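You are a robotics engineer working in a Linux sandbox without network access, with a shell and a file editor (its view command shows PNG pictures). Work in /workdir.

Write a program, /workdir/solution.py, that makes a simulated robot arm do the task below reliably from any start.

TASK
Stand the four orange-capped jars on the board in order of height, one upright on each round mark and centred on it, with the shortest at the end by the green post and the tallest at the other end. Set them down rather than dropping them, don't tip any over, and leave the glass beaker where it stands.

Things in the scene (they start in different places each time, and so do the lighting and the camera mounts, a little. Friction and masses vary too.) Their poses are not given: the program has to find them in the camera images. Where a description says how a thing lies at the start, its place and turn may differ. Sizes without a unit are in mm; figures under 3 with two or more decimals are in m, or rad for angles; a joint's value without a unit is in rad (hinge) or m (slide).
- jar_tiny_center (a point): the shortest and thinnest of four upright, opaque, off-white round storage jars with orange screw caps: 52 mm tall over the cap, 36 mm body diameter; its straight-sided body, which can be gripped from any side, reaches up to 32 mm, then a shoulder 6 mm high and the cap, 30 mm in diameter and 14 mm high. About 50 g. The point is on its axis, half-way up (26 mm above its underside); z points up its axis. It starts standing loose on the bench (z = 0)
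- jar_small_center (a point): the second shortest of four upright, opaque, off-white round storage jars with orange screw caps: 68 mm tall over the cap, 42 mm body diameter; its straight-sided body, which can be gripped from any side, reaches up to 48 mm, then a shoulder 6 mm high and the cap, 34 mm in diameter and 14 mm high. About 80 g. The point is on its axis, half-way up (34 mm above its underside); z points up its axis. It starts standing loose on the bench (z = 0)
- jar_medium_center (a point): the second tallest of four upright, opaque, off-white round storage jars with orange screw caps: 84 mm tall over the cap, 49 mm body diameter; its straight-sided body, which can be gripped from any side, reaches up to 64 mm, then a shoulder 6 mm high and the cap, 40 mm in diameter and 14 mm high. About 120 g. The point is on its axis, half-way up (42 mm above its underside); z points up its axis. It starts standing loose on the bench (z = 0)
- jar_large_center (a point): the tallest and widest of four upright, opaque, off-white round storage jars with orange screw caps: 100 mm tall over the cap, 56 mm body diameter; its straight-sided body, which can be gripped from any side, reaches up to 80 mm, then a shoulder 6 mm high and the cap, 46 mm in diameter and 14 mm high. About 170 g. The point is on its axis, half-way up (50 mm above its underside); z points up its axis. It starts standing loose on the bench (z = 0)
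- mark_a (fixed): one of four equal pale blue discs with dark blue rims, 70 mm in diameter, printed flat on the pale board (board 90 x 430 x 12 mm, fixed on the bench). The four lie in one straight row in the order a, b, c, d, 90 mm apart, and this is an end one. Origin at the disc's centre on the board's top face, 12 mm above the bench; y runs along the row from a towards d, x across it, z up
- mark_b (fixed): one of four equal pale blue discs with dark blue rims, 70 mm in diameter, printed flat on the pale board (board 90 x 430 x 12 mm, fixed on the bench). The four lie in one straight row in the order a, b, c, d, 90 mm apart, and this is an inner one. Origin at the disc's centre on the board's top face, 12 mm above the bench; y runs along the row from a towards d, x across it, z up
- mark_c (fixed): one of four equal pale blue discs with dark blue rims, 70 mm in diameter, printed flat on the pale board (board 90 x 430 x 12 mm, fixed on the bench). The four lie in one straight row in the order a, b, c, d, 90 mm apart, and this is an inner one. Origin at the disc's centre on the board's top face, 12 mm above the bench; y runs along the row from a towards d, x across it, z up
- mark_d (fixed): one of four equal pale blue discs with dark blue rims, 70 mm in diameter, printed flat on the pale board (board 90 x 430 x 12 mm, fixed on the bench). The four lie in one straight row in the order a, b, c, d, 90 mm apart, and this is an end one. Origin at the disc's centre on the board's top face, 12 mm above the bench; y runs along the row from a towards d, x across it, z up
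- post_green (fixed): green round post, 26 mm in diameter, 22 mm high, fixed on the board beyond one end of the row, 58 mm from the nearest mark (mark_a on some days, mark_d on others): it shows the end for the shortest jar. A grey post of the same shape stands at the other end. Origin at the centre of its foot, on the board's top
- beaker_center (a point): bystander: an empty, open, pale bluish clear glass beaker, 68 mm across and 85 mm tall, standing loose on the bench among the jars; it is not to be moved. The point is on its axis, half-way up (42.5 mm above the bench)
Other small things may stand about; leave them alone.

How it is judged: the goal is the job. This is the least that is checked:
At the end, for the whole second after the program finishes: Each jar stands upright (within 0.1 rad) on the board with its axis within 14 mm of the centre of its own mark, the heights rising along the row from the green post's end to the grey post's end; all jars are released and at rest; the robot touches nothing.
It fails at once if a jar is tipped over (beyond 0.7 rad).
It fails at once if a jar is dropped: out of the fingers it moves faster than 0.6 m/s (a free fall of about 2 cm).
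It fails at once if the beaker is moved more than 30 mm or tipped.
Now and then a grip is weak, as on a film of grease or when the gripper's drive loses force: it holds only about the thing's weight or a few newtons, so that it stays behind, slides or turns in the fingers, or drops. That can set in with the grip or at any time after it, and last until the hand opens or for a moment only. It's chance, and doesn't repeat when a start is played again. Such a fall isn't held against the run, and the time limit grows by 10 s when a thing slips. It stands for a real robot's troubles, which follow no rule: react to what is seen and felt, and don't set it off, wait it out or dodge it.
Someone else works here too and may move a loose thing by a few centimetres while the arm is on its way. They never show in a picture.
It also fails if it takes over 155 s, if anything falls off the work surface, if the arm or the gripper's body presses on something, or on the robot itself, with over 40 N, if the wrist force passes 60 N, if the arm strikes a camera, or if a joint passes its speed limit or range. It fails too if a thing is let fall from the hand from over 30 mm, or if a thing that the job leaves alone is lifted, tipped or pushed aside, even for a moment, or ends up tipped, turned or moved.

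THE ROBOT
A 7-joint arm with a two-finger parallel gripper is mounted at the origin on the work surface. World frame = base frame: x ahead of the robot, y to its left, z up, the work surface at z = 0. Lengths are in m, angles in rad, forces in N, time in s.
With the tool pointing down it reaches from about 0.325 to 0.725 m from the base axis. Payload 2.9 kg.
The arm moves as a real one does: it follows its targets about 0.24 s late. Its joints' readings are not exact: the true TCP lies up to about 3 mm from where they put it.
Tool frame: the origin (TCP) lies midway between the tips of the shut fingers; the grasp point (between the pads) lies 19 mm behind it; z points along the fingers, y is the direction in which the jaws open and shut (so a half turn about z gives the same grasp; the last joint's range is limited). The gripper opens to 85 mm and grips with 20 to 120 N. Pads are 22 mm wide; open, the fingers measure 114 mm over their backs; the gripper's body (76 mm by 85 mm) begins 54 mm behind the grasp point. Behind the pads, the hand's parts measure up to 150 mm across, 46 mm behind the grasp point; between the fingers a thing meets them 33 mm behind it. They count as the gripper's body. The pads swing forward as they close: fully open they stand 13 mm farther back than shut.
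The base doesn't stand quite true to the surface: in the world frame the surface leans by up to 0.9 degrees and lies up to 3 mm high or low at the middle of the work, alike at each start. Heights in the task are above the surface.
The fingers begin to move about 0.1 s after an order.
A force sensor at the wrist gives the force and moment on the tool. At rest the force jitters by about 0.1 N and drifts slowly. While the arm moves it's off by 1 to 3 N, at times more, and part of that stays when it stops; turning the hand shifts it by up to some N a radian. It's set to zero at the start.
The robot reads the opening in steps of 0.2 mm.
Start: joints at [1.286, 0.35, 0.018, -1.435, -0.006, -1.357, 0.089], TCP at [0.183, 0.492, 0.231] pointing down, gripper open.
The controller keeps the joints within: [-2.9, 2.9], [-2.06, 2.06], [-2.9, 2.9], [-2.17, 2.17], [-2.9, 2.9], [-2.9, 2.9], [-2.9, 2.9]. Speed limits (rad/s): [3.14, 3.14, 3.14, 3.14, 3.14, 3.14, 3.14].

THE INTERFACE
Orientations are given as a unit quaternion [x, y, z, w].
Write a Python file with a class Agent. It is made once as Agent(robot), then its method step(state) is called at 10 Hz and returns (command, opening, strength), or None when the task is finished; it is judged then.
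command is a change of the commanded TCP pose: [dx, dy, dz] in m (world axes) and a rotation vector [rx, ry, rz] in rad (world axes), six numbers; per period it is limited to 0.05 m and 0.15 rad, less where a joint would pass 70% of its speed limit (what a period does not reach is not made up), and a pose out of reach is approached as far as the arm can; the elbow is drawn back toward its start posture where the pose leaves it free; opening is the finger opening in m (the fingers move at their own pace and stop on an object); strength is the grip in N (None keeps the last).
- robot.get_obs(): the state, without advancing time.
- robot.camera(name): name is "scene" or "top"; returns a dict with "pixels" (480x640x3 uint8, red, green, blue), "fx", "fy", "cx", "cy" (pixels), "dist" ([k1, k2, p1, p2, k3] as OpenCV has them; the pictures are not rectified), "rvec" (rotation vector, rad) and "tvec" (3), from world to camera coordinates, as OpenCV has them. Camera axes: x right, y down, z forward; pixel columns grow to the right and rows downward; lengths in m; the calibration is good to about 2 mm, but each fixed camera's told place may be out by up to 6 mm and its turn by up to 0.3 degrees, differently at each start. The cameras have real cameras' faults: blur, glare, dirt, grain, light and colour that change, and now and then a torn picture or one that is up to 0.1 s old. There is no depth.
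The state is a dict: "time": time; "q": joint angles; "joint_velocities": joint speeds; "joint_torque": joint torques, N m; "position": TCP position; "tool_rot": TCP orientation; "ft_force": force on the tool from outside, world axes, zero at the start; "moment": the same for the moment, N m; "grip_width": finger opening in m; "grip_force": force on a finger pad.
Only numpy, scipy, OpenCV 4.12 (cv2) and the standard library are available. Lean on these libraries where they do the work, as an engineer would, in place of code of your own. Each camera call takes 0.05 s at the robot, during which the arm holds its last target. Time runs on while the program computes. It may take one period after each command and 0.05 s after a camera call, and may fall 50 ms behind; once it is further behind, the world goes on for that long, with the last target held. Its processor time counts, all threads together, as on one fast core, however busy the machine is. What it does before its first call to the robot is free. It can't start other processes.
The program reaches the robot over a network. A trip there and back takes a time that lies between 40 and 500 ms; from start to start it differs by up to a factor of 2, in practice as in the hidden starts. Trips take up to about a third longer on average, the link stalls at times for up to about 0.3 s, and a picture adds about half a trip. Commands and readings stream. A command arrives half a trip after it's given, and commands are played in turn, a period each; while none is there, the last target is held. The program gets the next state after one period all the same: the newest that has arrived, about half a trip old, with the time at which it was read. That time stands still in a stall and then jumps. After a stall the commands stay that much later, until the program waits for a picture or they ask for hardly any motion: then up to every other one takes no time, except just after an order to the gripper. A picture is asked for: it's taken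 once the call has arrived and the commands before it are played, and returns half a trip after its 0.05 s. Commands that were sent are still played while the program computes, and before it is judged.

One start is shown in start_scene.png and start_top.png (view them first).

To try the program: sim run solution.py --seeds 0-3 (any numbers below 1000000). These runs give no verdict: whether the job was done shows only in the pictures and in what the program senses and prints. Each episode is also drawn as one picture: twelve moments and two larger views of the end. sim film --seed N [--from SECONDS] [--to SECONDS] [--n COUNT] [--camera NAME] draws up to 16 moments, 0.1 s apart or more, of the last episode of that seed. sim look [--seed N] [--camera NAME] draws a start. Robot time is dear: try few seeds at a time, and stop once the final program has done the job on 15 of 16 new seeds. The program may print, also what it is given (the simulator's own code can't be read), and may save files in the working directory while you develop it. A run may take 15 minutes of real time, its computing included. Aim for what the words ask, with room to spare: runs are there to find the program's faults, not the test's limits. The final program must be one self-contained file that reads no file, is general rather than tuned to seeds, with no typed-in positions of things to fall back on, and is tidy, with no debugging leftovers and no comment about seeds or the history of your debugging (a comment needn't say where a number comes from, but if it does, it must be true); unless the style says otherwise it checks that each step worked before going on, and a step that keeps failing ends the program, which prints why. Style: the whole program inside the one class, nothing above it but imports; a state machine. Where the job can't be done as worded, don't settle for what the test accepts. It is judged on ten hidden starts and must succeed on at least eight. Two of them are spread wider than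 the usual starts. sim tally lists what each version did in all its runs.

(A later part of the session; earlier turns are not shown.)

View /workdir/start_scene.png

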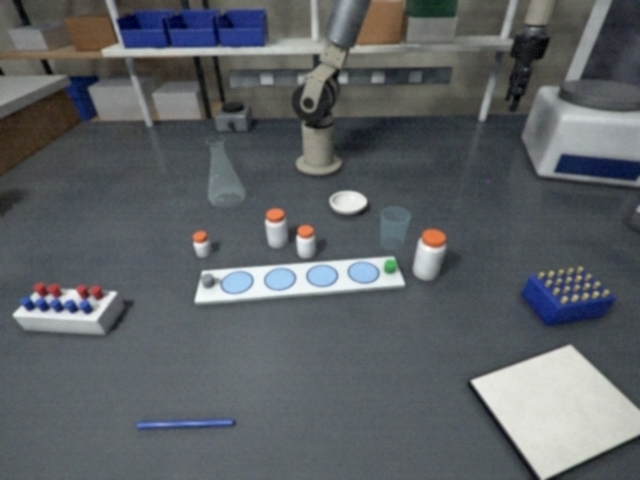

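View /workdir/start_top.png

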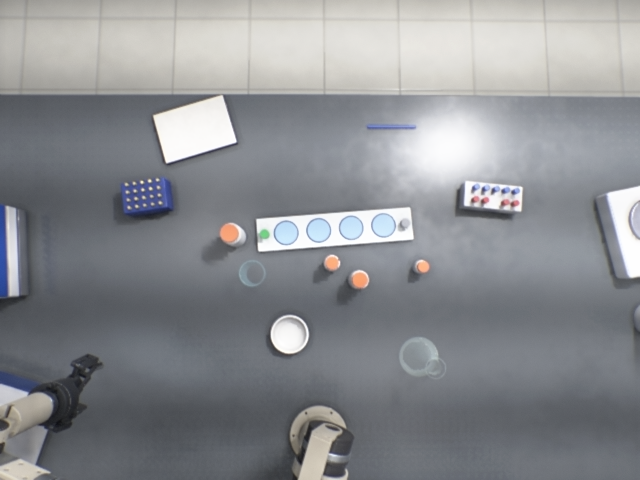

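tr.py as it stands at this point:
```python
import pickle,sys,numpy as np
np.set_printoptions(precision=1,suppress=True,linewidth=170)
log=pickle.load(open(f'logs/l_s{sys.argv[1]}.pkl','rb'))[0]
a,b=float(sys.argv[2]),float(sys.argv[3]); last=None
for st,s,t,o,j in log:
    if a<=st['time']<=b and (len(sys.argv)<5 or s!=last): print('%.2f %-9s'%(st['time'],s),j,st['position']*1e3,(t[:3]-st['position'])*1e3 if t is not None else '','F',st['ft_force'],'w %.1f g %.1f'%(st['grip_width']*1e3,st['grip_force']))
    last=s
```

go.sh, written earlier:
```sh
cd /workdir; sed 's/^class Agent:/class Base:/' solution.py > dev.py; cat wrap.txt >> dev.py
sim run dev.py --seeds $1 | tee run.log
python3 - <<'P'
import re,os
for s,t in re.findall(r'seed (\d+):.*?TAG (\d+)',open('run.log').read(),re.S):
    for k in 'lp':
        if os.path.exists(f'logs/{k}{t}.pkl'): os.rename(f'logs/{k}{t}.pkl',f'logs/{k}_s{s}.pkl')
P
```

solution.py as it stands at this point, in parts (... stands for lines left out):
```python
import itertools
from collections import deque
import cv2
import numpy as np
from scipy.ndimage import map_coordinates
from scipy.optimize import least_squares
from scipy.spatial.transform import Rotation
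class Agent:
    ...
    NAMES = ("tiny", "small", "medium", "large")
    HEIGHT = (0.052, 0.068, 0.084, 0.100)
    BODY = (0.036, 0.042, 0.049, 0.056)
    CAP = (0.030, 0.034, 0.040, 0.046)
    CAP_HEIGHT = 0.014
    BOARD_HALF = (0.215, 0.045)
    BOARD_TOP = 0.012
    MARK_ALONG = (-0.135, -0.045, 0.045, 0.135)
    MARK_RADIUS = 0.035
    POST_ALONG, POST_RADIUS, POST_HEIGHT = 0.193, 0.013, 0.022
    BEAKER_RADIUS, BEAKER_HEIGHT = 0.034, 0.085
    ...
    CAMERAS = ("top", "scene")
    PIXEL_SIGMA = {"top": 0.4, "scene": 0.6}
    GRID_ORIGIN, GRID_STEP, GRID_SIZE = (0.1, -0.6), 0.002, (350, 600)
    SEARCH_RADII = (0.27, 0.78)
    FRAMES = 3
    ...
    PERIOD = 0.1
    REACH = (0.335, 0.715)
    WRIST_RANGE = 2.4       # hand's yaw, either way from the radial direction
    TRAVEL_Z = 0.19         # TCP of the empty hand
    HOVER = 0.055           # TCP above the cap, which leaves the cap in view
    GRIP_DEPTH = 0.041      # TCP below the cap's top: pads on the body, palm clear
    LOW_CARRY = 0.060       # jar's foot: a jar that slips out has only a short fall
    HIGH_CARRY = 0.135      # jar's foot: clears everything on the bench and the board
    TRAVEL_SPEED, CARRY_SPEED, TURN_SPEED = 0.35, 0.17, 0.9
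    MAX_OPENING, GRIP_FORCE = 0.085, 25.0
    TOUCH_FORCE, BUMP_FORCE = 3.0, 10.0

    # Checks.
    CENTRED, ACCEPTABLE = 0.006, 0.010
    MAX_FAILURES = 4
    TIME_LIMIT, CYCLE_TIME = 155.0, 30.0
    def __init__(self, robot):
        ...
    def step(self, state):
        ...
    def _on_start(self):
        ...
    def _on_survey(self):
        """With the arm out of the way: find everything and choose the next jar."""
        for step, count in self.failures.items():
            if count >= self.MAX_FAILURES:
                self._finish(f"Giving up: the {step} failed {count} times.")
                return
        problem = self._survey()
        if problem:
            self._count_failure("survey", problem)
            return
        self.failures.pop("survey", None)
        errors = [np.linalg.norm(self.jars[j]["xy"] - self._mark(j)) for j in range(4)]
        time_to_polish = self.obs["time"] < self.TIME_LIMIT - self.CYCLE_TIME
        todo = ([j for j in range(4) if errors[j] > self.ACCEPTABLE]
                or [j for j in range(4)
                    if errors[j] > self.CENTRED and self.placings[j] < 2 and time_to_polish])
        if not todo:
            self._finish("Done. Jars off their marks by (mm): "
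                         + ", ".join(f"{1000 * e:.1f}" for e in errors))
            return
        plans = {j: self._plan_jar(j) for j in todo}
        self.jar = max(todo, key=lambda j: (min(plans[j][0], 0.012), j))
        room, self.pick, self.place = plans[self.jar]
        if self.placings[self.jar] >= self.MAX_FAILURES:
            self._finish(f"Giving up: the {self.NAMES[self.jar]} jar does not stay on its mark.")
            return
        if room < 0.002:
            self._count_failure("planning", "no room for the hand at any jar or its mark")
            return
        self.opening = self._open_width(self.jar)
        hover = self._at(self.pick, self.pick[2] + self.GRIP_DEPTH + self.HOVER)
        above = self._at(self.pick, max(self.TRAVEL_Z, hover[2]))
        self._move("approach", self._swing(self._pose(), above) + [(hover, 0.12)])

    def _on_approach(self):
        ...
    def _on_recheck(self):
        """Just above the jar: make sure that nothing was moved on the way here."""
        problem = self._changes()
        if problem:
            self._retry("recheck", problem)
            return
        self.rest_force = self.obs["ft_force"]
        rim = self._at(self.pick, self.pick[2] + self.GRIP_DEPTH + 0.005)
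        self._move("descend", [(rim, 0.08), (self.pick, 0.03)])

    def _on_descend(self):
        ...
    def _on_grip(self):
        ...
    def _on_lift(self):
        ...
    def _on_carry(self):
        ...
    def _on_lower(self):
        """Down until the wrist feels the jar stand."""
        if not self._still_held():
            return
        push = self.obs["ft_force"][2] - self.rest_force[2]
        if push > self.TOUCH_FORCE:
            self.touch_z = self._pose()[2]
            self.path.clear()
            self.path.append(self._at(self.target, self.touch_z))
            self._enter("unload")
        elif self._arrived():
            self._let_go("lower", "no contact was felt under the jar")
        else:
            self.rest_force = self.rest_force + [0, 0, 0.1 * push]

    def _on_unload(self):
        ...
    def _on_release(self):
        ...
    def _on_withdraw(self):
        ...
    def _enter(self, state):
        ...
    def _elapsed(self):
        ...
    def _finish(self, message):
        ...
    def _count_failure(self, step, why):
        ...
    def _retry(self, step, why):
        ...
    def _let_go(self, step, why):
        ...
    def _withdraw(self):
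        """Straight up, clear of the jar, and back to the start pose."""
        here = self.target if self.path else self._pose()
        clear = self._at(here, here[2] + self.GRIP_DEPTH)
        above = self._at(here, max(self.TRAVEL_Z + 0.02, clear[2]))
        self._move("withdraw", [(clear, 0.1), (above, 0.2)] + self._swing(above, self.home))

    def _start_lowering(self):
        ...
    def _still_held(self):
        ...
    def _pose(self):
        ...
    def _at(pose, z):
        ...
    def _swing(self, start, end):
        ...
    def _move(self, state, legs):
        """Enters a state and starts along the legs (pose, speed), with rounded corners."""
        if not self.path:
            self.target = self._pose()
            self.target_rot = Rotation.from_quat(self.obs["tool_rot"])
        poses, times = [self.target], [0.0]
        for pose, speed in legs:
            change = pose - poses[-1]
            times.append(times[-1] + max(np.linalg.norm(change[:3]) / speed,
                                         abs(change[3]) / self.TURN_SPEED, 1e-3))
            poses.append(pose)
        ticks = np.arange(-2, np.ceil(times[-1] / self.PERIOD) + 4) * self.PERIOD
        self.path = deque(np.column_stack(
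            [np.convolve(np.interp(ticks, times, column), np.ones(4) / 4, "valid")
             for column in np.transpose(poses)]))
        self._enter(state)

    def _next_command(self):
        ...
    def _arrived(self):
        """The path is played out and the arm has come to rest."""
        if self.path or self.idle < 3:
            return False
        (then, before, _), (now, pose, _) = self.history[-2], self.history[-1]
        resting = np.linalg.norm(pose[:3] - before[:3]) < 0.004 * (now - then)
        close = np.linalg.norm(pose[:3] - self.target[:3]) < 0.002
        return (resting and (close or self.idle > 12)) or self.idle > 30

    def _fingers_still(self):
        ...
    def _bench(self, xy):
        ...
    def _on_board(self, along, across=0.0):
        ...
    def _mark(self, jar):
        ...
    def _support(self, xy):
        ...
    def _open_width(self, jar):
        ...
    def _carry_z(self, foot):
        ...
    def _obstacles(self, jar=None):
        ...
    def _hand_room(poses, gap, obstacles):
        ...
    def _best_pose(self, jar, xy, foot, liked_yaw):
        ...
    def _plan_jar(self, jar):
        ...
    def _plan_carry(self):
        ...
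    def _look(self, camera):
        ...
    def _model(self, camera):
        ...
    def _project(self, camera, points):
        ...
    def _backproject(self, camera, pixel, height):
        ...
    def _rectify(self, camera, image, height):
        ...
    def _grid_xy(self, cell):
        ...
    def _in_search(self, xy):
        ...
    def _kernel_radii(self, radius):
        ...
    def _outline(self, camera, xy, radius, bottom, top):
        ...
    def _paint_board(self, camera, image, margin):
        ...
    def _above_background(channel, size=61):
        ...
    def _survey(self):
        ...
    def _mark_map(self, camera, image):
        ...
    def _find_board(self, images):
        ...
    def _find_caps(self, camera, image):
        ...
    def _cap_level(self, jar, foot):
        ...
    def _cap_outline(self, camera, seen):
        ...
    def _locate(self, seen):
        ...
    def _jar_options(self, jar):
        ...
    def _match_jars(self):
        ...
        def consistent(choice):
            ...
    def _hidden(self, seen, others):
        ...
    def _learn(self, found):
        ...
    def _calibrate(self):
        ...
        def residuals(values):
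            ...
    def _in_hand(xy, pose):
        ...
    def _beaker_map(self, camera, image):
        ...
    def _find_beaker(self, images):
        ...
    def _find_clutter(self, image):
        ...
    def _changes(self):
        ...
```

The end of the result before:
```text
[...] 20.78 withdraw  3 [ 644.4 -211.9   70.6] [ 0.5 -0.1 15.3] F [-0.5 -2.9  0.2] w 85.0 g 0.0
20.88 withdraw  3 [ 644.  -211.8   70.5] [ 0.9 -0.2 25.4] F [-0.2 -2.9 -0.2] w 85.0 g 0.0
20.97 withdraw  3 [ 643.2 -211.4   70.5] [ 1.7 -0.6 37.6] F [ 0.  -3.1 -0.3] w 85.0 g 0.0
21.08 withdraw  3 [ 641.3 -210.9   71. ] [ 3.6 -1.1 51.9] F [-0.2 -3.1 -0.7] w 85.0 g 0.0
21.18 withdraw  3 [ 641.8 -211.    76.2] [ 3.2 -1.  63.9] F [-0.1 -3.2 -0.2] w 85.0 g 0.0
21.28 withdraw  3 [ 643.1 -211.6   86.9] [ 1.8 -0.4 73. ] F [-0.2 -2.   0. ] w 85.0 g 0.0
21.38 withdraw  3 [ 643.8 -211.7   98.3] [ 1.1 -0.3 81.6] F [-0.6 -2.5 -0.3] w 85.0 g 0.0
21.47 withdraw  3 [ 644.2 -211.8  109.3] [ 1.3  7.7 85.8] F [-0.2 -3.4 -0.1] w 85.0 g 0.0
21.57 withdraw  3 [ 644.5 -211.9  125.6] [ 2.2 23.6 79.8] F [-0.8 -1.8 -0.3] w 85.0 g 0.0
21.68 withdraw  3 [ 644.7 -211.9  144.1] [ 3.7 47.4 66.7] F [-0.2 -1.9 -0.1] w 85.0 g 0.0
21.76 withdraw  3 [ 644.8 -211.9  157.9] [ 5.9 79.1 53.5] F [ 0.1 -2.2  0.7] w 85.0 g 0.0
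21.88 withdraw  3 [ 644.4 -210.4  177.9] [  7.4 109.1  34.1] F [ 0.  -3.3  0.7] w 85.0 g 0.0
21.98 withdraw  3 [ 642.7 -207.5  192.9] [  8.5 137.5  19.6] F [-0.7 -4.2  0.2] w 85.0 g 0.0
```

```bash
cd /workdir; python3 - <<'E'
s=open('solution.py').read()
def rep(a,b):
    global s
    assert s.count(a)==1,a
    s=s.replace(a,b)
rep("TRAVEL_SPEED, CARRY_SPEED, TURN_SPEED = 0.35, 0.17, 0.9","TRAVEL_SPEED, CARRY_SPEED, TURN_SPEED = 0.5, 0.17, 1.3")
rep('''            times.append(times[-1] + max(np.linalg.norm(change[:3]) / speed,
                                         abs(change[3]) / self.TURN_SPEED, 1e-3))
''','''            swing = np.arctan2(pose[1], pose[0]) - np.arctan2(poses[-1][1], poses[-1][0])
            turn = np.abs([swing, change[3], change[3] - swing]).max()
            times.append(times[-1] + max(np.linalg.norm(change[:3]) / speed,
                                         turn / self.TURN_SPEED, 1e-3))
''')
rep('''        """Straight up, clear of the jar, and back to the start pose."""''','''        """Straight up, clear of the jar, and back to the start, out of the cameras' way."""''')
rep('''        self._move("withdraw", [(clear, 0.1), (above, 0.2)] + self._swing(above, self.home))
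''','''        wrist = np.clip(here[3] - np.arctan2(here[1], here[0]), -1.2, 1.2)
        home = np.r_[self.home[:3], np.arctan2(self.home[1], self.home[0]) + wrist]
        self._move("withdraw", [(clear, 0.12), (above, 0.3)] + self._swing(above, home))
''')
rep("[(hover, 0.12)]","[(hover, 0.16)]")
rep('''        self._move("descend", [(rim, 0.08), (self.pick, 0.03)])
''','''        # A jar hidden from the scene camera is unconfirmed: go slowly enough to stop at a touch.
        confirmed = "scene" in self.jars[self.jar]["pixels"]
        self._move("descend", [(rim, 0.1), (self.pick, 0.045 if confirmed else 0.008)])
''')
rep("self.path.append(self._at(self.target, self.touch_z))","self.path.append(self._at(self.target, self.touch_z + 0.0005))")
rep("self.target[:3]) < 0.002\n","self.target[:3]) < 0.003\n")
open('solution.py','w').write(s)
E
time bash go.sh 2-5
```

```text
seed 2: ran (99.18 s, 0.66 s of it while the program computed)
  peaks (forces smoothed over 0.04 s; joint_speed as a share of its limit): {'wrist_N': 12.95, 'joint_speed': 0.31}; upsets: ['jar_tiny was moved 19 mm at 13.7 s']
  printed:
    TAG 11827
      0.0 survey ts[ -3.8 281.3] ts[-204.4  416.7] ts[-227.5 -114.4] ts[-331.4 -266.2] bk [430. 140.]
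      19.9 set 3 dz -3.3 peak 10.9 rest 10.9 w 54.9/54.9 
      24.6 survey ts[ 12.8 272.3] ts[-204.5  416.8] ts[-227.5 -114.6] ts[ 1.5 -1.5] bk [430. 142.]
      42.4 set 2 dz 0.5 peak 11.7 rest 11.7 w 48.0/47.6 
      47.5 survey ts[ 12.6 272.5] ts[-204.4  416.9] ts[-0.  -1.8] ts[ 1.5 -1.6] bk [428. 142.]
      67.3 set 1 dz 1.6 peak 11.0 rest 11.0 w 40.9/40.9 
      72.3 survey ts[ 12.7 272.5] ts[-2.  -1.1] ts[-0.1 -1.8] ts[ 1.5 -1.6] bk [428. 142.]
      90.8 set 0 dz 0.3 peak 13.2 rest 13.0 w 35.0/35.0 
      96.1 survey ts[-1.   0.5] ts[-2.1 -1.1] ts[-0.  -1.8] ts[ 1.6 -1.4] bk [428. 142.]
    Done. Jars off their marks by (mm): 1.1, 2.4, 1.8, 2.1
      plane [0.3 1.7 8.4] cam [-3.   0.9 -3.5  2.3 -0.6  2.5]
seed 3: ran (106.55 s, 1.03 s of it while the program computed)
  peaks (forces smoothed over 0.04 s; joint_speed as a share of its limit): {'wrist_N': 12.54, 'joint_speed': 0.42}; upsets: ['jar_tiny was moved 25 mm at 27.8 s']
  printed:
    TAG 11828
      0.0 survey ts[-215.5 -197.2] ts[-118.5  142. ] ts[-145.7 -127.5] ts[-212.6  -43.8] bk [456. 330.]
      18.2 set 3 dz -0.1 peak 13.6 rest 13.6 w 54.7/54.7 
      22.1 survey ts[-215.4 -197. ] ts[-118.6  141.9] ts[-145.8 -127.5] ts[-2.  -2.3] bk [458. 332.]
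    28.4 s, recheck of the medium jar: a jar has been moved
      32.6 survey ts[-228.3 -175.8] ts[-118.6  141.9] ts[-145.8 -127.5] ts[-2.  -2.3] bk [458. 332.]
      49.6 set 2 dz -1.4 peak 11.5 rest 11.5 w 47.8/47.8 
      54.3 survey ts[-228.3 -175.8] ts[-118.6  142. ] ts[0.4 0.4] ts[-2.  -2.4] bk [458. 332.]
      72.5 set 1 dz -0.8 peak 13.0 rest 11.4 w 40.9/40.9 
      77.5 survey ts[-228.2 -175.9] ts[-0.9 -5.4] ts[0.4 0.3] ts[-2.  -2.5] bk [456. 332.]
      98.0 set 0 dz -1.5 peak 12.4 rest 12.4 w 35.0/35.0 
      103.4 survey ts[-0.6 -1.4] ts[-0.8 -5.4] ts[0.4 0.3] ts[-2.  -2.5] bk [458. 332.]
    Done. Jars off their marks by (mm): 1.5, 5.4, 0.5, 3.2
      plane [-0.1  4.2  4.8] cam [ 0.2  3.3 -1.3  0.7  0.4  1.5]
seed 4: ran (104.31 s, 0.95 s of it while the program computed)
  peaks (forces smoothed over 0.04 s; joint_speed as a share of its limit): {'wrist_N': 13.58, 'joint_speed': 0.42}
  printed:
    TAG 11831
      0.0 survey ts[-188.5 -431.6] ts[-139.2  106.5] ts[-119.8 -219.3] ts[-184.3  -28.9] bk [448. 296.]
      20.3 set 3 dz 0.3 peak 11.7 rest 11.7 w 54.7/54.7 
      25.4 survey ts[-188.6 -431.7] ts[-139.3  106.2] ts[-119.8 -219.3] ts[-1.3 -1.6] bk [450. 296.]
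      44.9 set 2 dz -1.1 peak 13.1 rest 12.9 w 47.8/47.8 
      49.7 survey ts[-188.6 -431.7] ts[-139.3  106.1] ts[-0.1 -1. ] ts[-1.4 -1.7] bk [450. 296.]
      69.8 set 1 dz -8.1 peak 10.3 rest 10.3 w 41.3/40.9 
      74.1 survey ts[-188.4 -431.7] ts[-0.6 -0.5] ts[-0.1 -0.9] ts[-1.2 -1.6] bk [450. 296.]
      95.7 set 0 dz -0.2 peak 13.8 rest 13.8 w 35.0/35.0 
      100.3 survey ts[ 1.  -2.6] ts[-0.5 -0.5] ts[-0.1 -1. ] ts[-1.4 -1.7] bk [450. 296.]
    Done. Jars off their marks by (mm): 2.8, 0.7, 1.0, 2.2
      plane [ 0.9 -3.2  6. ] cam [ 1.2  0.1  1.8  0.3  0.4 -4.7]
seed 5: ran (35.08 s, 0.4 s of it while the program computed)
  peaks (forces smoothed over 0.04 s; joint_speed as a share of its limit): {'wrist_N': 3.99, 'joint_speed': 0.39}
  printed:
    TAG 11829
      0.0 survey ts[-261.9  459.8] ts[-177.8  -42.1] ts[-236.9  -17.4] ts[-272.5  270.5] bk [ 458. -252.]
    4.5 s, recheck of the large jar: a jar has been moved
      8.3 survey ts[-261.9  459.7] ts[-177.8  -42.1] ts[-236.9  -17.4] ts[-272.5  270.4] bk [ 458. -252.]
    12.7 s, recheck of the large jar: a jar has been moved
      16.6 survey ts[-261.9  459.8] ts[-177.8  -42.1] ts[-236.9  -17.4] ts[-272.6  270.5] bk [ 458. -252.]
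    21.5 s, recheck of the large jar: a jar has been moved
      25.0 survey ts[-261.8  459.8] ts[-177.8  -42.1] ts[-236.9  -17.4] ts[-272.6  270.5] bk [ 458. -252.]
    29.7 s, recheck of the large jar: a jar has been moved
    Giving up: the recheck of the large jar failed 4 times.
      plane [ 0.8 -4.4  6.6] cam [ 0.3 -0.3 -0.5 -0.3  0.3 -1.4]
seed 2 drawn, picture: /workdir/pics/film_18_2.png
seed 3 drawn, picture: /workdir/pics/film_18_3.png
seed 4 drawn, picture: /workdir/pics/film_18_4.png
seed 5 drawn, picture: /workdir/pics/film_18_5.png
4 run

real	2m2.270s
user	0m0.052s
sys	0m0.021s
```

```bash
cd /workdir; cat > rc.py <<'E'
import pickle,sys,cv2,numpy as np
from solution import Agent
P=pickle.load(open(f'logs/p_s{sys.argv[1]}.pkl','rb'))
a=Agent(None); o=[]
for t,st,c,im,told in P:
    if float(sys.argv[2])<=t<=float(sys.argv[3]):
        a.told[c]=told; caps=a._find_caps(c,im.astype('f')); print(round(t,1),st,c,[(p.round(1).tolist(),int(r)) for p,r in caps])
        v=cv2.resize(im[100:380,80:560,::-1],None,fx=2,fy=2,interpolation=cv2.INTER_CUBIC)
        for p,r in caps: cv2.circle(v,(int(2*p[0]-160),int(2*p[1]-200)),int(2*(r/3.14)**.5+4),(0,255,0))
        o.append(v)
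if len(o)%2:o.append(o[0]*0)
cv2.imwrite('pics/z.png',np.vstack([np.hstack(o[i:i+2]) for i in range(0,len(o),2)]))
E
python3 rc.py 5 0 5; python3 tr.py 4 56 63.5
```

View /workdir/pics/z.png

```text
0.0 survey top [([375.1, 237.2], 149), ([333.2, 256.6], 197), ([221.8, 273.5], 140), ([187.4, 269.2], 308)]
0.0 survey scene [([304.8, 224.1], 206), ([250.8, 244.0], 184), ([469.2, 211.9], 239), ([428.5, 225.6], 123)]
4.5 recheck scene [([250.7, 243.8], 187), ([469.3, 212.0], 241), ([304.6, 224.5], 197), ([428.6, 225.8], 119), ([345.4, 203.9], 712), ([222.9, 263.5], 55)]
56.85 descend   1 [512.8 230.1 125.1] [-0.1  0.  -7.7] F [ 0.7  1.1 -0.2] w 77.9 g 0.0
56.95 descend   1 [512.8 230.1 125.1] [ -0.2   0.  -15.2] F [ 0.6  1.1 -0.2] w 77.9 g 0.0
57.04 descend   1 [512.8 230.1 125.1] [ -0.4   0.1 -25.2] F [ 0.6  1.1 -0.2] w 77.9 g 0.0
57.10 descend   1 [512.8 230.1 125.1] [ -0.6   0.2 -35.2] F [ 0.6  1.1 -0.2] w 77.9 g 0.0
57.25 descend   1 [512.9 230.4 123.9] [ -0.8  -0.1 -42.5] F [0.4 1.4 0.3] w 77.9 g 0.0
57.34 descend   1 [513.2 230.4 122.3] [ -1.2  -0.1 -48.1] F [0.5 1.  0.1] w 77.9 g 0.0
57.45 descend   1 [513.4 230.6 116.5] [ -1.4  -0.3 -48.3] F [ 0.2  0.8 -0.1] w 77.9 g 0.0
57.54 descend   1 [513.  230.5 108.3] [ -1.   -0.2 -44.5] F [0.4 1.6 0.1] w 77.9 g 0.0
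57.64 descend   1 [512.6 230.5  98.5] [ -0.7  -0.1 -39.2] F [ 0.4  0.8 -0.7] w 77.9 g 0.0
57.75 descend   1 [512.3 230.4  88.5] [ -0.4  -0.1 -33.7] F [0.7 1.1 0. ] w 77.9 g 0.0
57.83 descend   1 [512.2 230.4  81.9] [ -0.2  -0.  -31.6] F [ 1.1  0.8 -0.9] w 77.9 g 0.0
57.92 descend   1 [512.1 230.4  75.6] [ -0.1  -0.  -29.8] F [ 1.2  0.1 -0. ] w 77.9 g 0.0
58.06 descend   1 [512.  230.4  68. ] [ -0.1  -0.  -26.7] F [0.9 1.3 0. ] w 77.9 g 0.0
58.11 descend   1 [512.  230.4  65.5] [ -0.1  -0.1 -28.7] F [ 0.6  0.6 -0.5] w 77.9 g 0.0
58.24 descend   1 [512.  230.4  59.1] [ -0.1  -0.1 -25.9] F [ 0.2  1.2 -0.1] w 77.9 g 0.0
58.34 descend   1 [512.  230.4  54.5] [ -0.   -0.1 -23.8] F [ 0.9  0.5 -0.3] w 77.9 g 0.0
58.45 descend   1 [512.  230.4  49.5] [ -0.   -0.1 -20.2] F [ 0.8  0.6 -0.2] w 77.9 g 0.0
58.55 descend   1 [512.  230.4  45. ] [ -0.   -0.  -15.9] F [0.6 1.1 0.3] w 77.9 g 0.0
58.61 descend   1 [512.  230.4  42.4] [ -0.   -0.  -13.3] F [ 0.8  0.6 -0.1] w 77.9 g 0.0
58.73 descend   1 [511.9 230.3  37.3] [ 0.  -0.  -8.2] F [0.9 1.  0.1] w 77.9 g 0.0
58.83 descend   1 [511.9 230.3  34.1] [ 0.1 -0.  -5. ] F [0.4 1.2 0.1] w 77.9 g 0.0
58.94 descend   1 [511.9 230.3  31.7] [ 0.1 -0.  -2.6] F [ 0.6  1.  -0.1] w 77.9 g 0.0
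59.03 descend   1 [511.9 230.3  30.6] [ 0.  -0.  -1.5] F [ 0.6  1.  -0. ] w 77.9 g 0.0
59.14 descend   1 [512.  230.4  29.9] [ 0.  -0.  -0.8] F [0.6 1.1 0.1] w 77.9 g 0.0
59.24 grip      1 [512.  230.4  29.6] [ 0.  -0.  -0.5] F [0.5 1.1 0.2] w 77.9 g 0.0
59.35 grip      1 [512.  230.4  29.4] [ 0.  -0.  -0.4] F [0.6 1.2 0.1] w 77.9 g 0.0
59.44 grip      1 [512.  230.4  29.4] [ 0.  -0.  -0.3] F [0.6 1.3 0.2] w 77.9 g 0.0
59.56 grip      1 [511.9 230.3  29.3] [ 0.  -0.  -0.2] F [0.7 1.1 0. ] w 77.9 g 0.0
59.65 grip      1 [511.9 230.3  29.2] [ 0.1 -0.  -0.1] F [0.8 1.4 0.1] w 71.2 g 0.0
59.75 grip      1 [511.9 230.3  29.1] [ 0.1  0.  -0. ] F [0.7 1.2 0. ] w 56.9 g 0.0
59.85 grip      1 [511.9 230.3  29.1] [0.1 0.  0. ] F [0.8 2.1 2.9] w 41.7 g 4.6
59.95 grip      1 [512.  230.4  29.3] [-0.  -0.1 -0.2] F [0.4 0.9 4.5] w 40.9 g 25.8
60.05 grip      1 [511.9 230.5  29. ] [ 0.  -0.1  0.1] F [0.8 1.  0.2] w 40.9 g 24.3
60.14 lift      1 [511.8 230.4  28.9] [ 0. -0.  2.] F [0.8 1.4 0.5] w 41.3 g 10.3
60.25 lift      1 [511.8 230.4  28.9] [-0.   0.1  6. ] F [0.6 1.4 0.9] w 41.3 g 9.7
60.35 lift      1 [511.8 230.3  28.8] [ 0.   0.1 12.1] F [0.6 1.3 1. ] w 41.3 g 9.7
60.46 lift      1 [511.8 230.3  28.8] [ 0.   0.1 20.1] F [0.6 1.4 1. ] w 41.3 g 9.7
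60.55 lift      1 [511.8 230.3  28.8] [ 0.   0.1 28.1] F [0.4 1.4 1.1] w 41.3 g 9.7
60.66 lift      1 [511.9 230.3  28.8] [ 0.   0.1 36.1] F [0.9 1.6 0.7] w 41.3 g 9.6
60.74 lift      1 [510.4 229.5  29.4] [ 1.5  0.9 43.5] F [ 0.6  1.4 -1.3] w 41.3 g 9.5
60.82 lift      1 [509.4 228.9  32.2] [ 2.6  1.4 47.8] F [ 0.8  1.4 -1.2] w 41.3 g 9.5
60.95 lift      1 [509.2 228.8  41.1] [ 2.8  1.6 43.9] F [ 0.9  0.5 -1.1] w 41.3 g 9.5
61.05 lift      1 [510.6 229.5  49.6] [ 1.4  0.9 38.4] F [ 0.6  1.6 -0.6] w 41.3 g 9.5
61.14 lift      1 [511.2 229.9  57.3] [ 0.8  0.5 31.8] F [ 0.9  1.  -0.7] w 41.3 g 9.5
61.25 lift      1 [511.7 230.1  66.1] [ 0.3  0.3 23. ] F [ 1.6  1.5 -1.1] w 41.3 g 9.5
61.33 lift      1 [511.9 230.2  72.4] [ 0.1  0.1 16.7] F [ 0.5  1.1 -1.3] w 41.3 g 9.5
61.44 lift      1 [512.  230.3  79.2] [-0.1  0.1  9.9] F [ 0.2  0.9 -0.9] w 41.3 g 9.5
61.55 lift      1 [512.1 230.3  84.1] [-0.1  0.   5. ] F [ 0.7  0.2 -1. ] w 41.3 g 9.5
61.65 lift      1 [512.1 230.3  86.8] [-0.1  0.1  2.3] F [ 0.8  0.9 -0.2] w 41.3 g 9.5
61.73 lift      1 [512.  230.3  87.9] [-0.1  0.1  1.2] F [ 1.1  0.9 -0.5] w 41.3 g 9.5
61.84 lift      1 [512.  230.3  88.8] [-0.   0.1  0.3] F [ 0.8  1.  -0.9] w 41.3 g 9.5
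61.95 carry     1 [512.  230.3  89.1] [ 2.2 -3.6 -0. ] F [ 0.7  1.  -0.9] w 41.3 g 9.5
62.05 carry     1 [512.  230.3  89.3] [  6.6 -10.7  -0.2] F [ 0.7  1.1 -1. ] w 41.3 g 9.5
62.13 carry     1 [512.  230.3  89.4] [ 13.3 -21.5  -0.3] F [ 0.7  1.  -0.8] w 41.3 g 9.5
62.24 carry     1 [512.1 230.3  89.4] [ 23.4 -34.5  -0.3] F [ 0.6  1.  -0.8] w 41.3 g 9.5
62.35 carry     1 [512.2 230.   89.4] [ 35.1 -45.2  -0.3] F [ 0.7  1.1 -0.9] w 41.3 g 9.5
62.42 carry     1 [512.9 228.9  89.7] [ 48.  -53.   -0.6] F [ 0.4  1.3 -1. ] w 41.3 g 9.5
62.54 carry     1 [516.6 224.1  91. ] [ 59.6 -55.1  -1.9] F [ 0.2  1.4 -1. ] w 41.3 g 9.5
62.66 carry     1 [523.1 215.8  93.1] [ 68.7 -53.3  -4. ] F [ 0.5  1.7 -0.2] w 41.3 g 9.5
62.75 carry     1 [530.2 206.7  92.6] [ 76.6 -51.9  -3.5] F [-0.1  2.1  0.5] w 41.3 g 9.5
62.81 carry     1 [535.7 200.1  92. ] [ 85.6 -53.9  -2.9] F [-0.1  0.8 -0.2] w 41.3 g 9.5
62.93 carry     1 [549.6 186.6  90.9] [ 84.5 -49.3  -1.8] F [ 0.7  1.4 -0.5] w 41.3 g 9.5
62.98 carry     1 [556.1 181.6  90.6] [ 87.1 -51.3  -1.5] F [ 0.7  0.2 -0.5] w 41.3 g 9.5
63.13 carry     1 [577.5 168.4  90.5] [ 71.5 -42.4  -1.4] F [ 1.4  0.9 -0.1] w 41.3 g 9.5
63.25 carry     1 [594.5 159.9  90.5] [ 56.8 -35.7  -1.4] F [0.7 2.1 0.2] w 41.3 g 9.5
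63.36 carry     1 [610.1 151.1  90.4] [ 41.2 -26.9  -1.3] F [ 0.3  0.5 -0.9] w 41.3 g 9.5
63.43 carry     1 [620.2 144.7  90.3] [ 31.1 -20.5  -1.2] F [ 0.6 -0.4 -1.2] w 41.3 g 9.5
```

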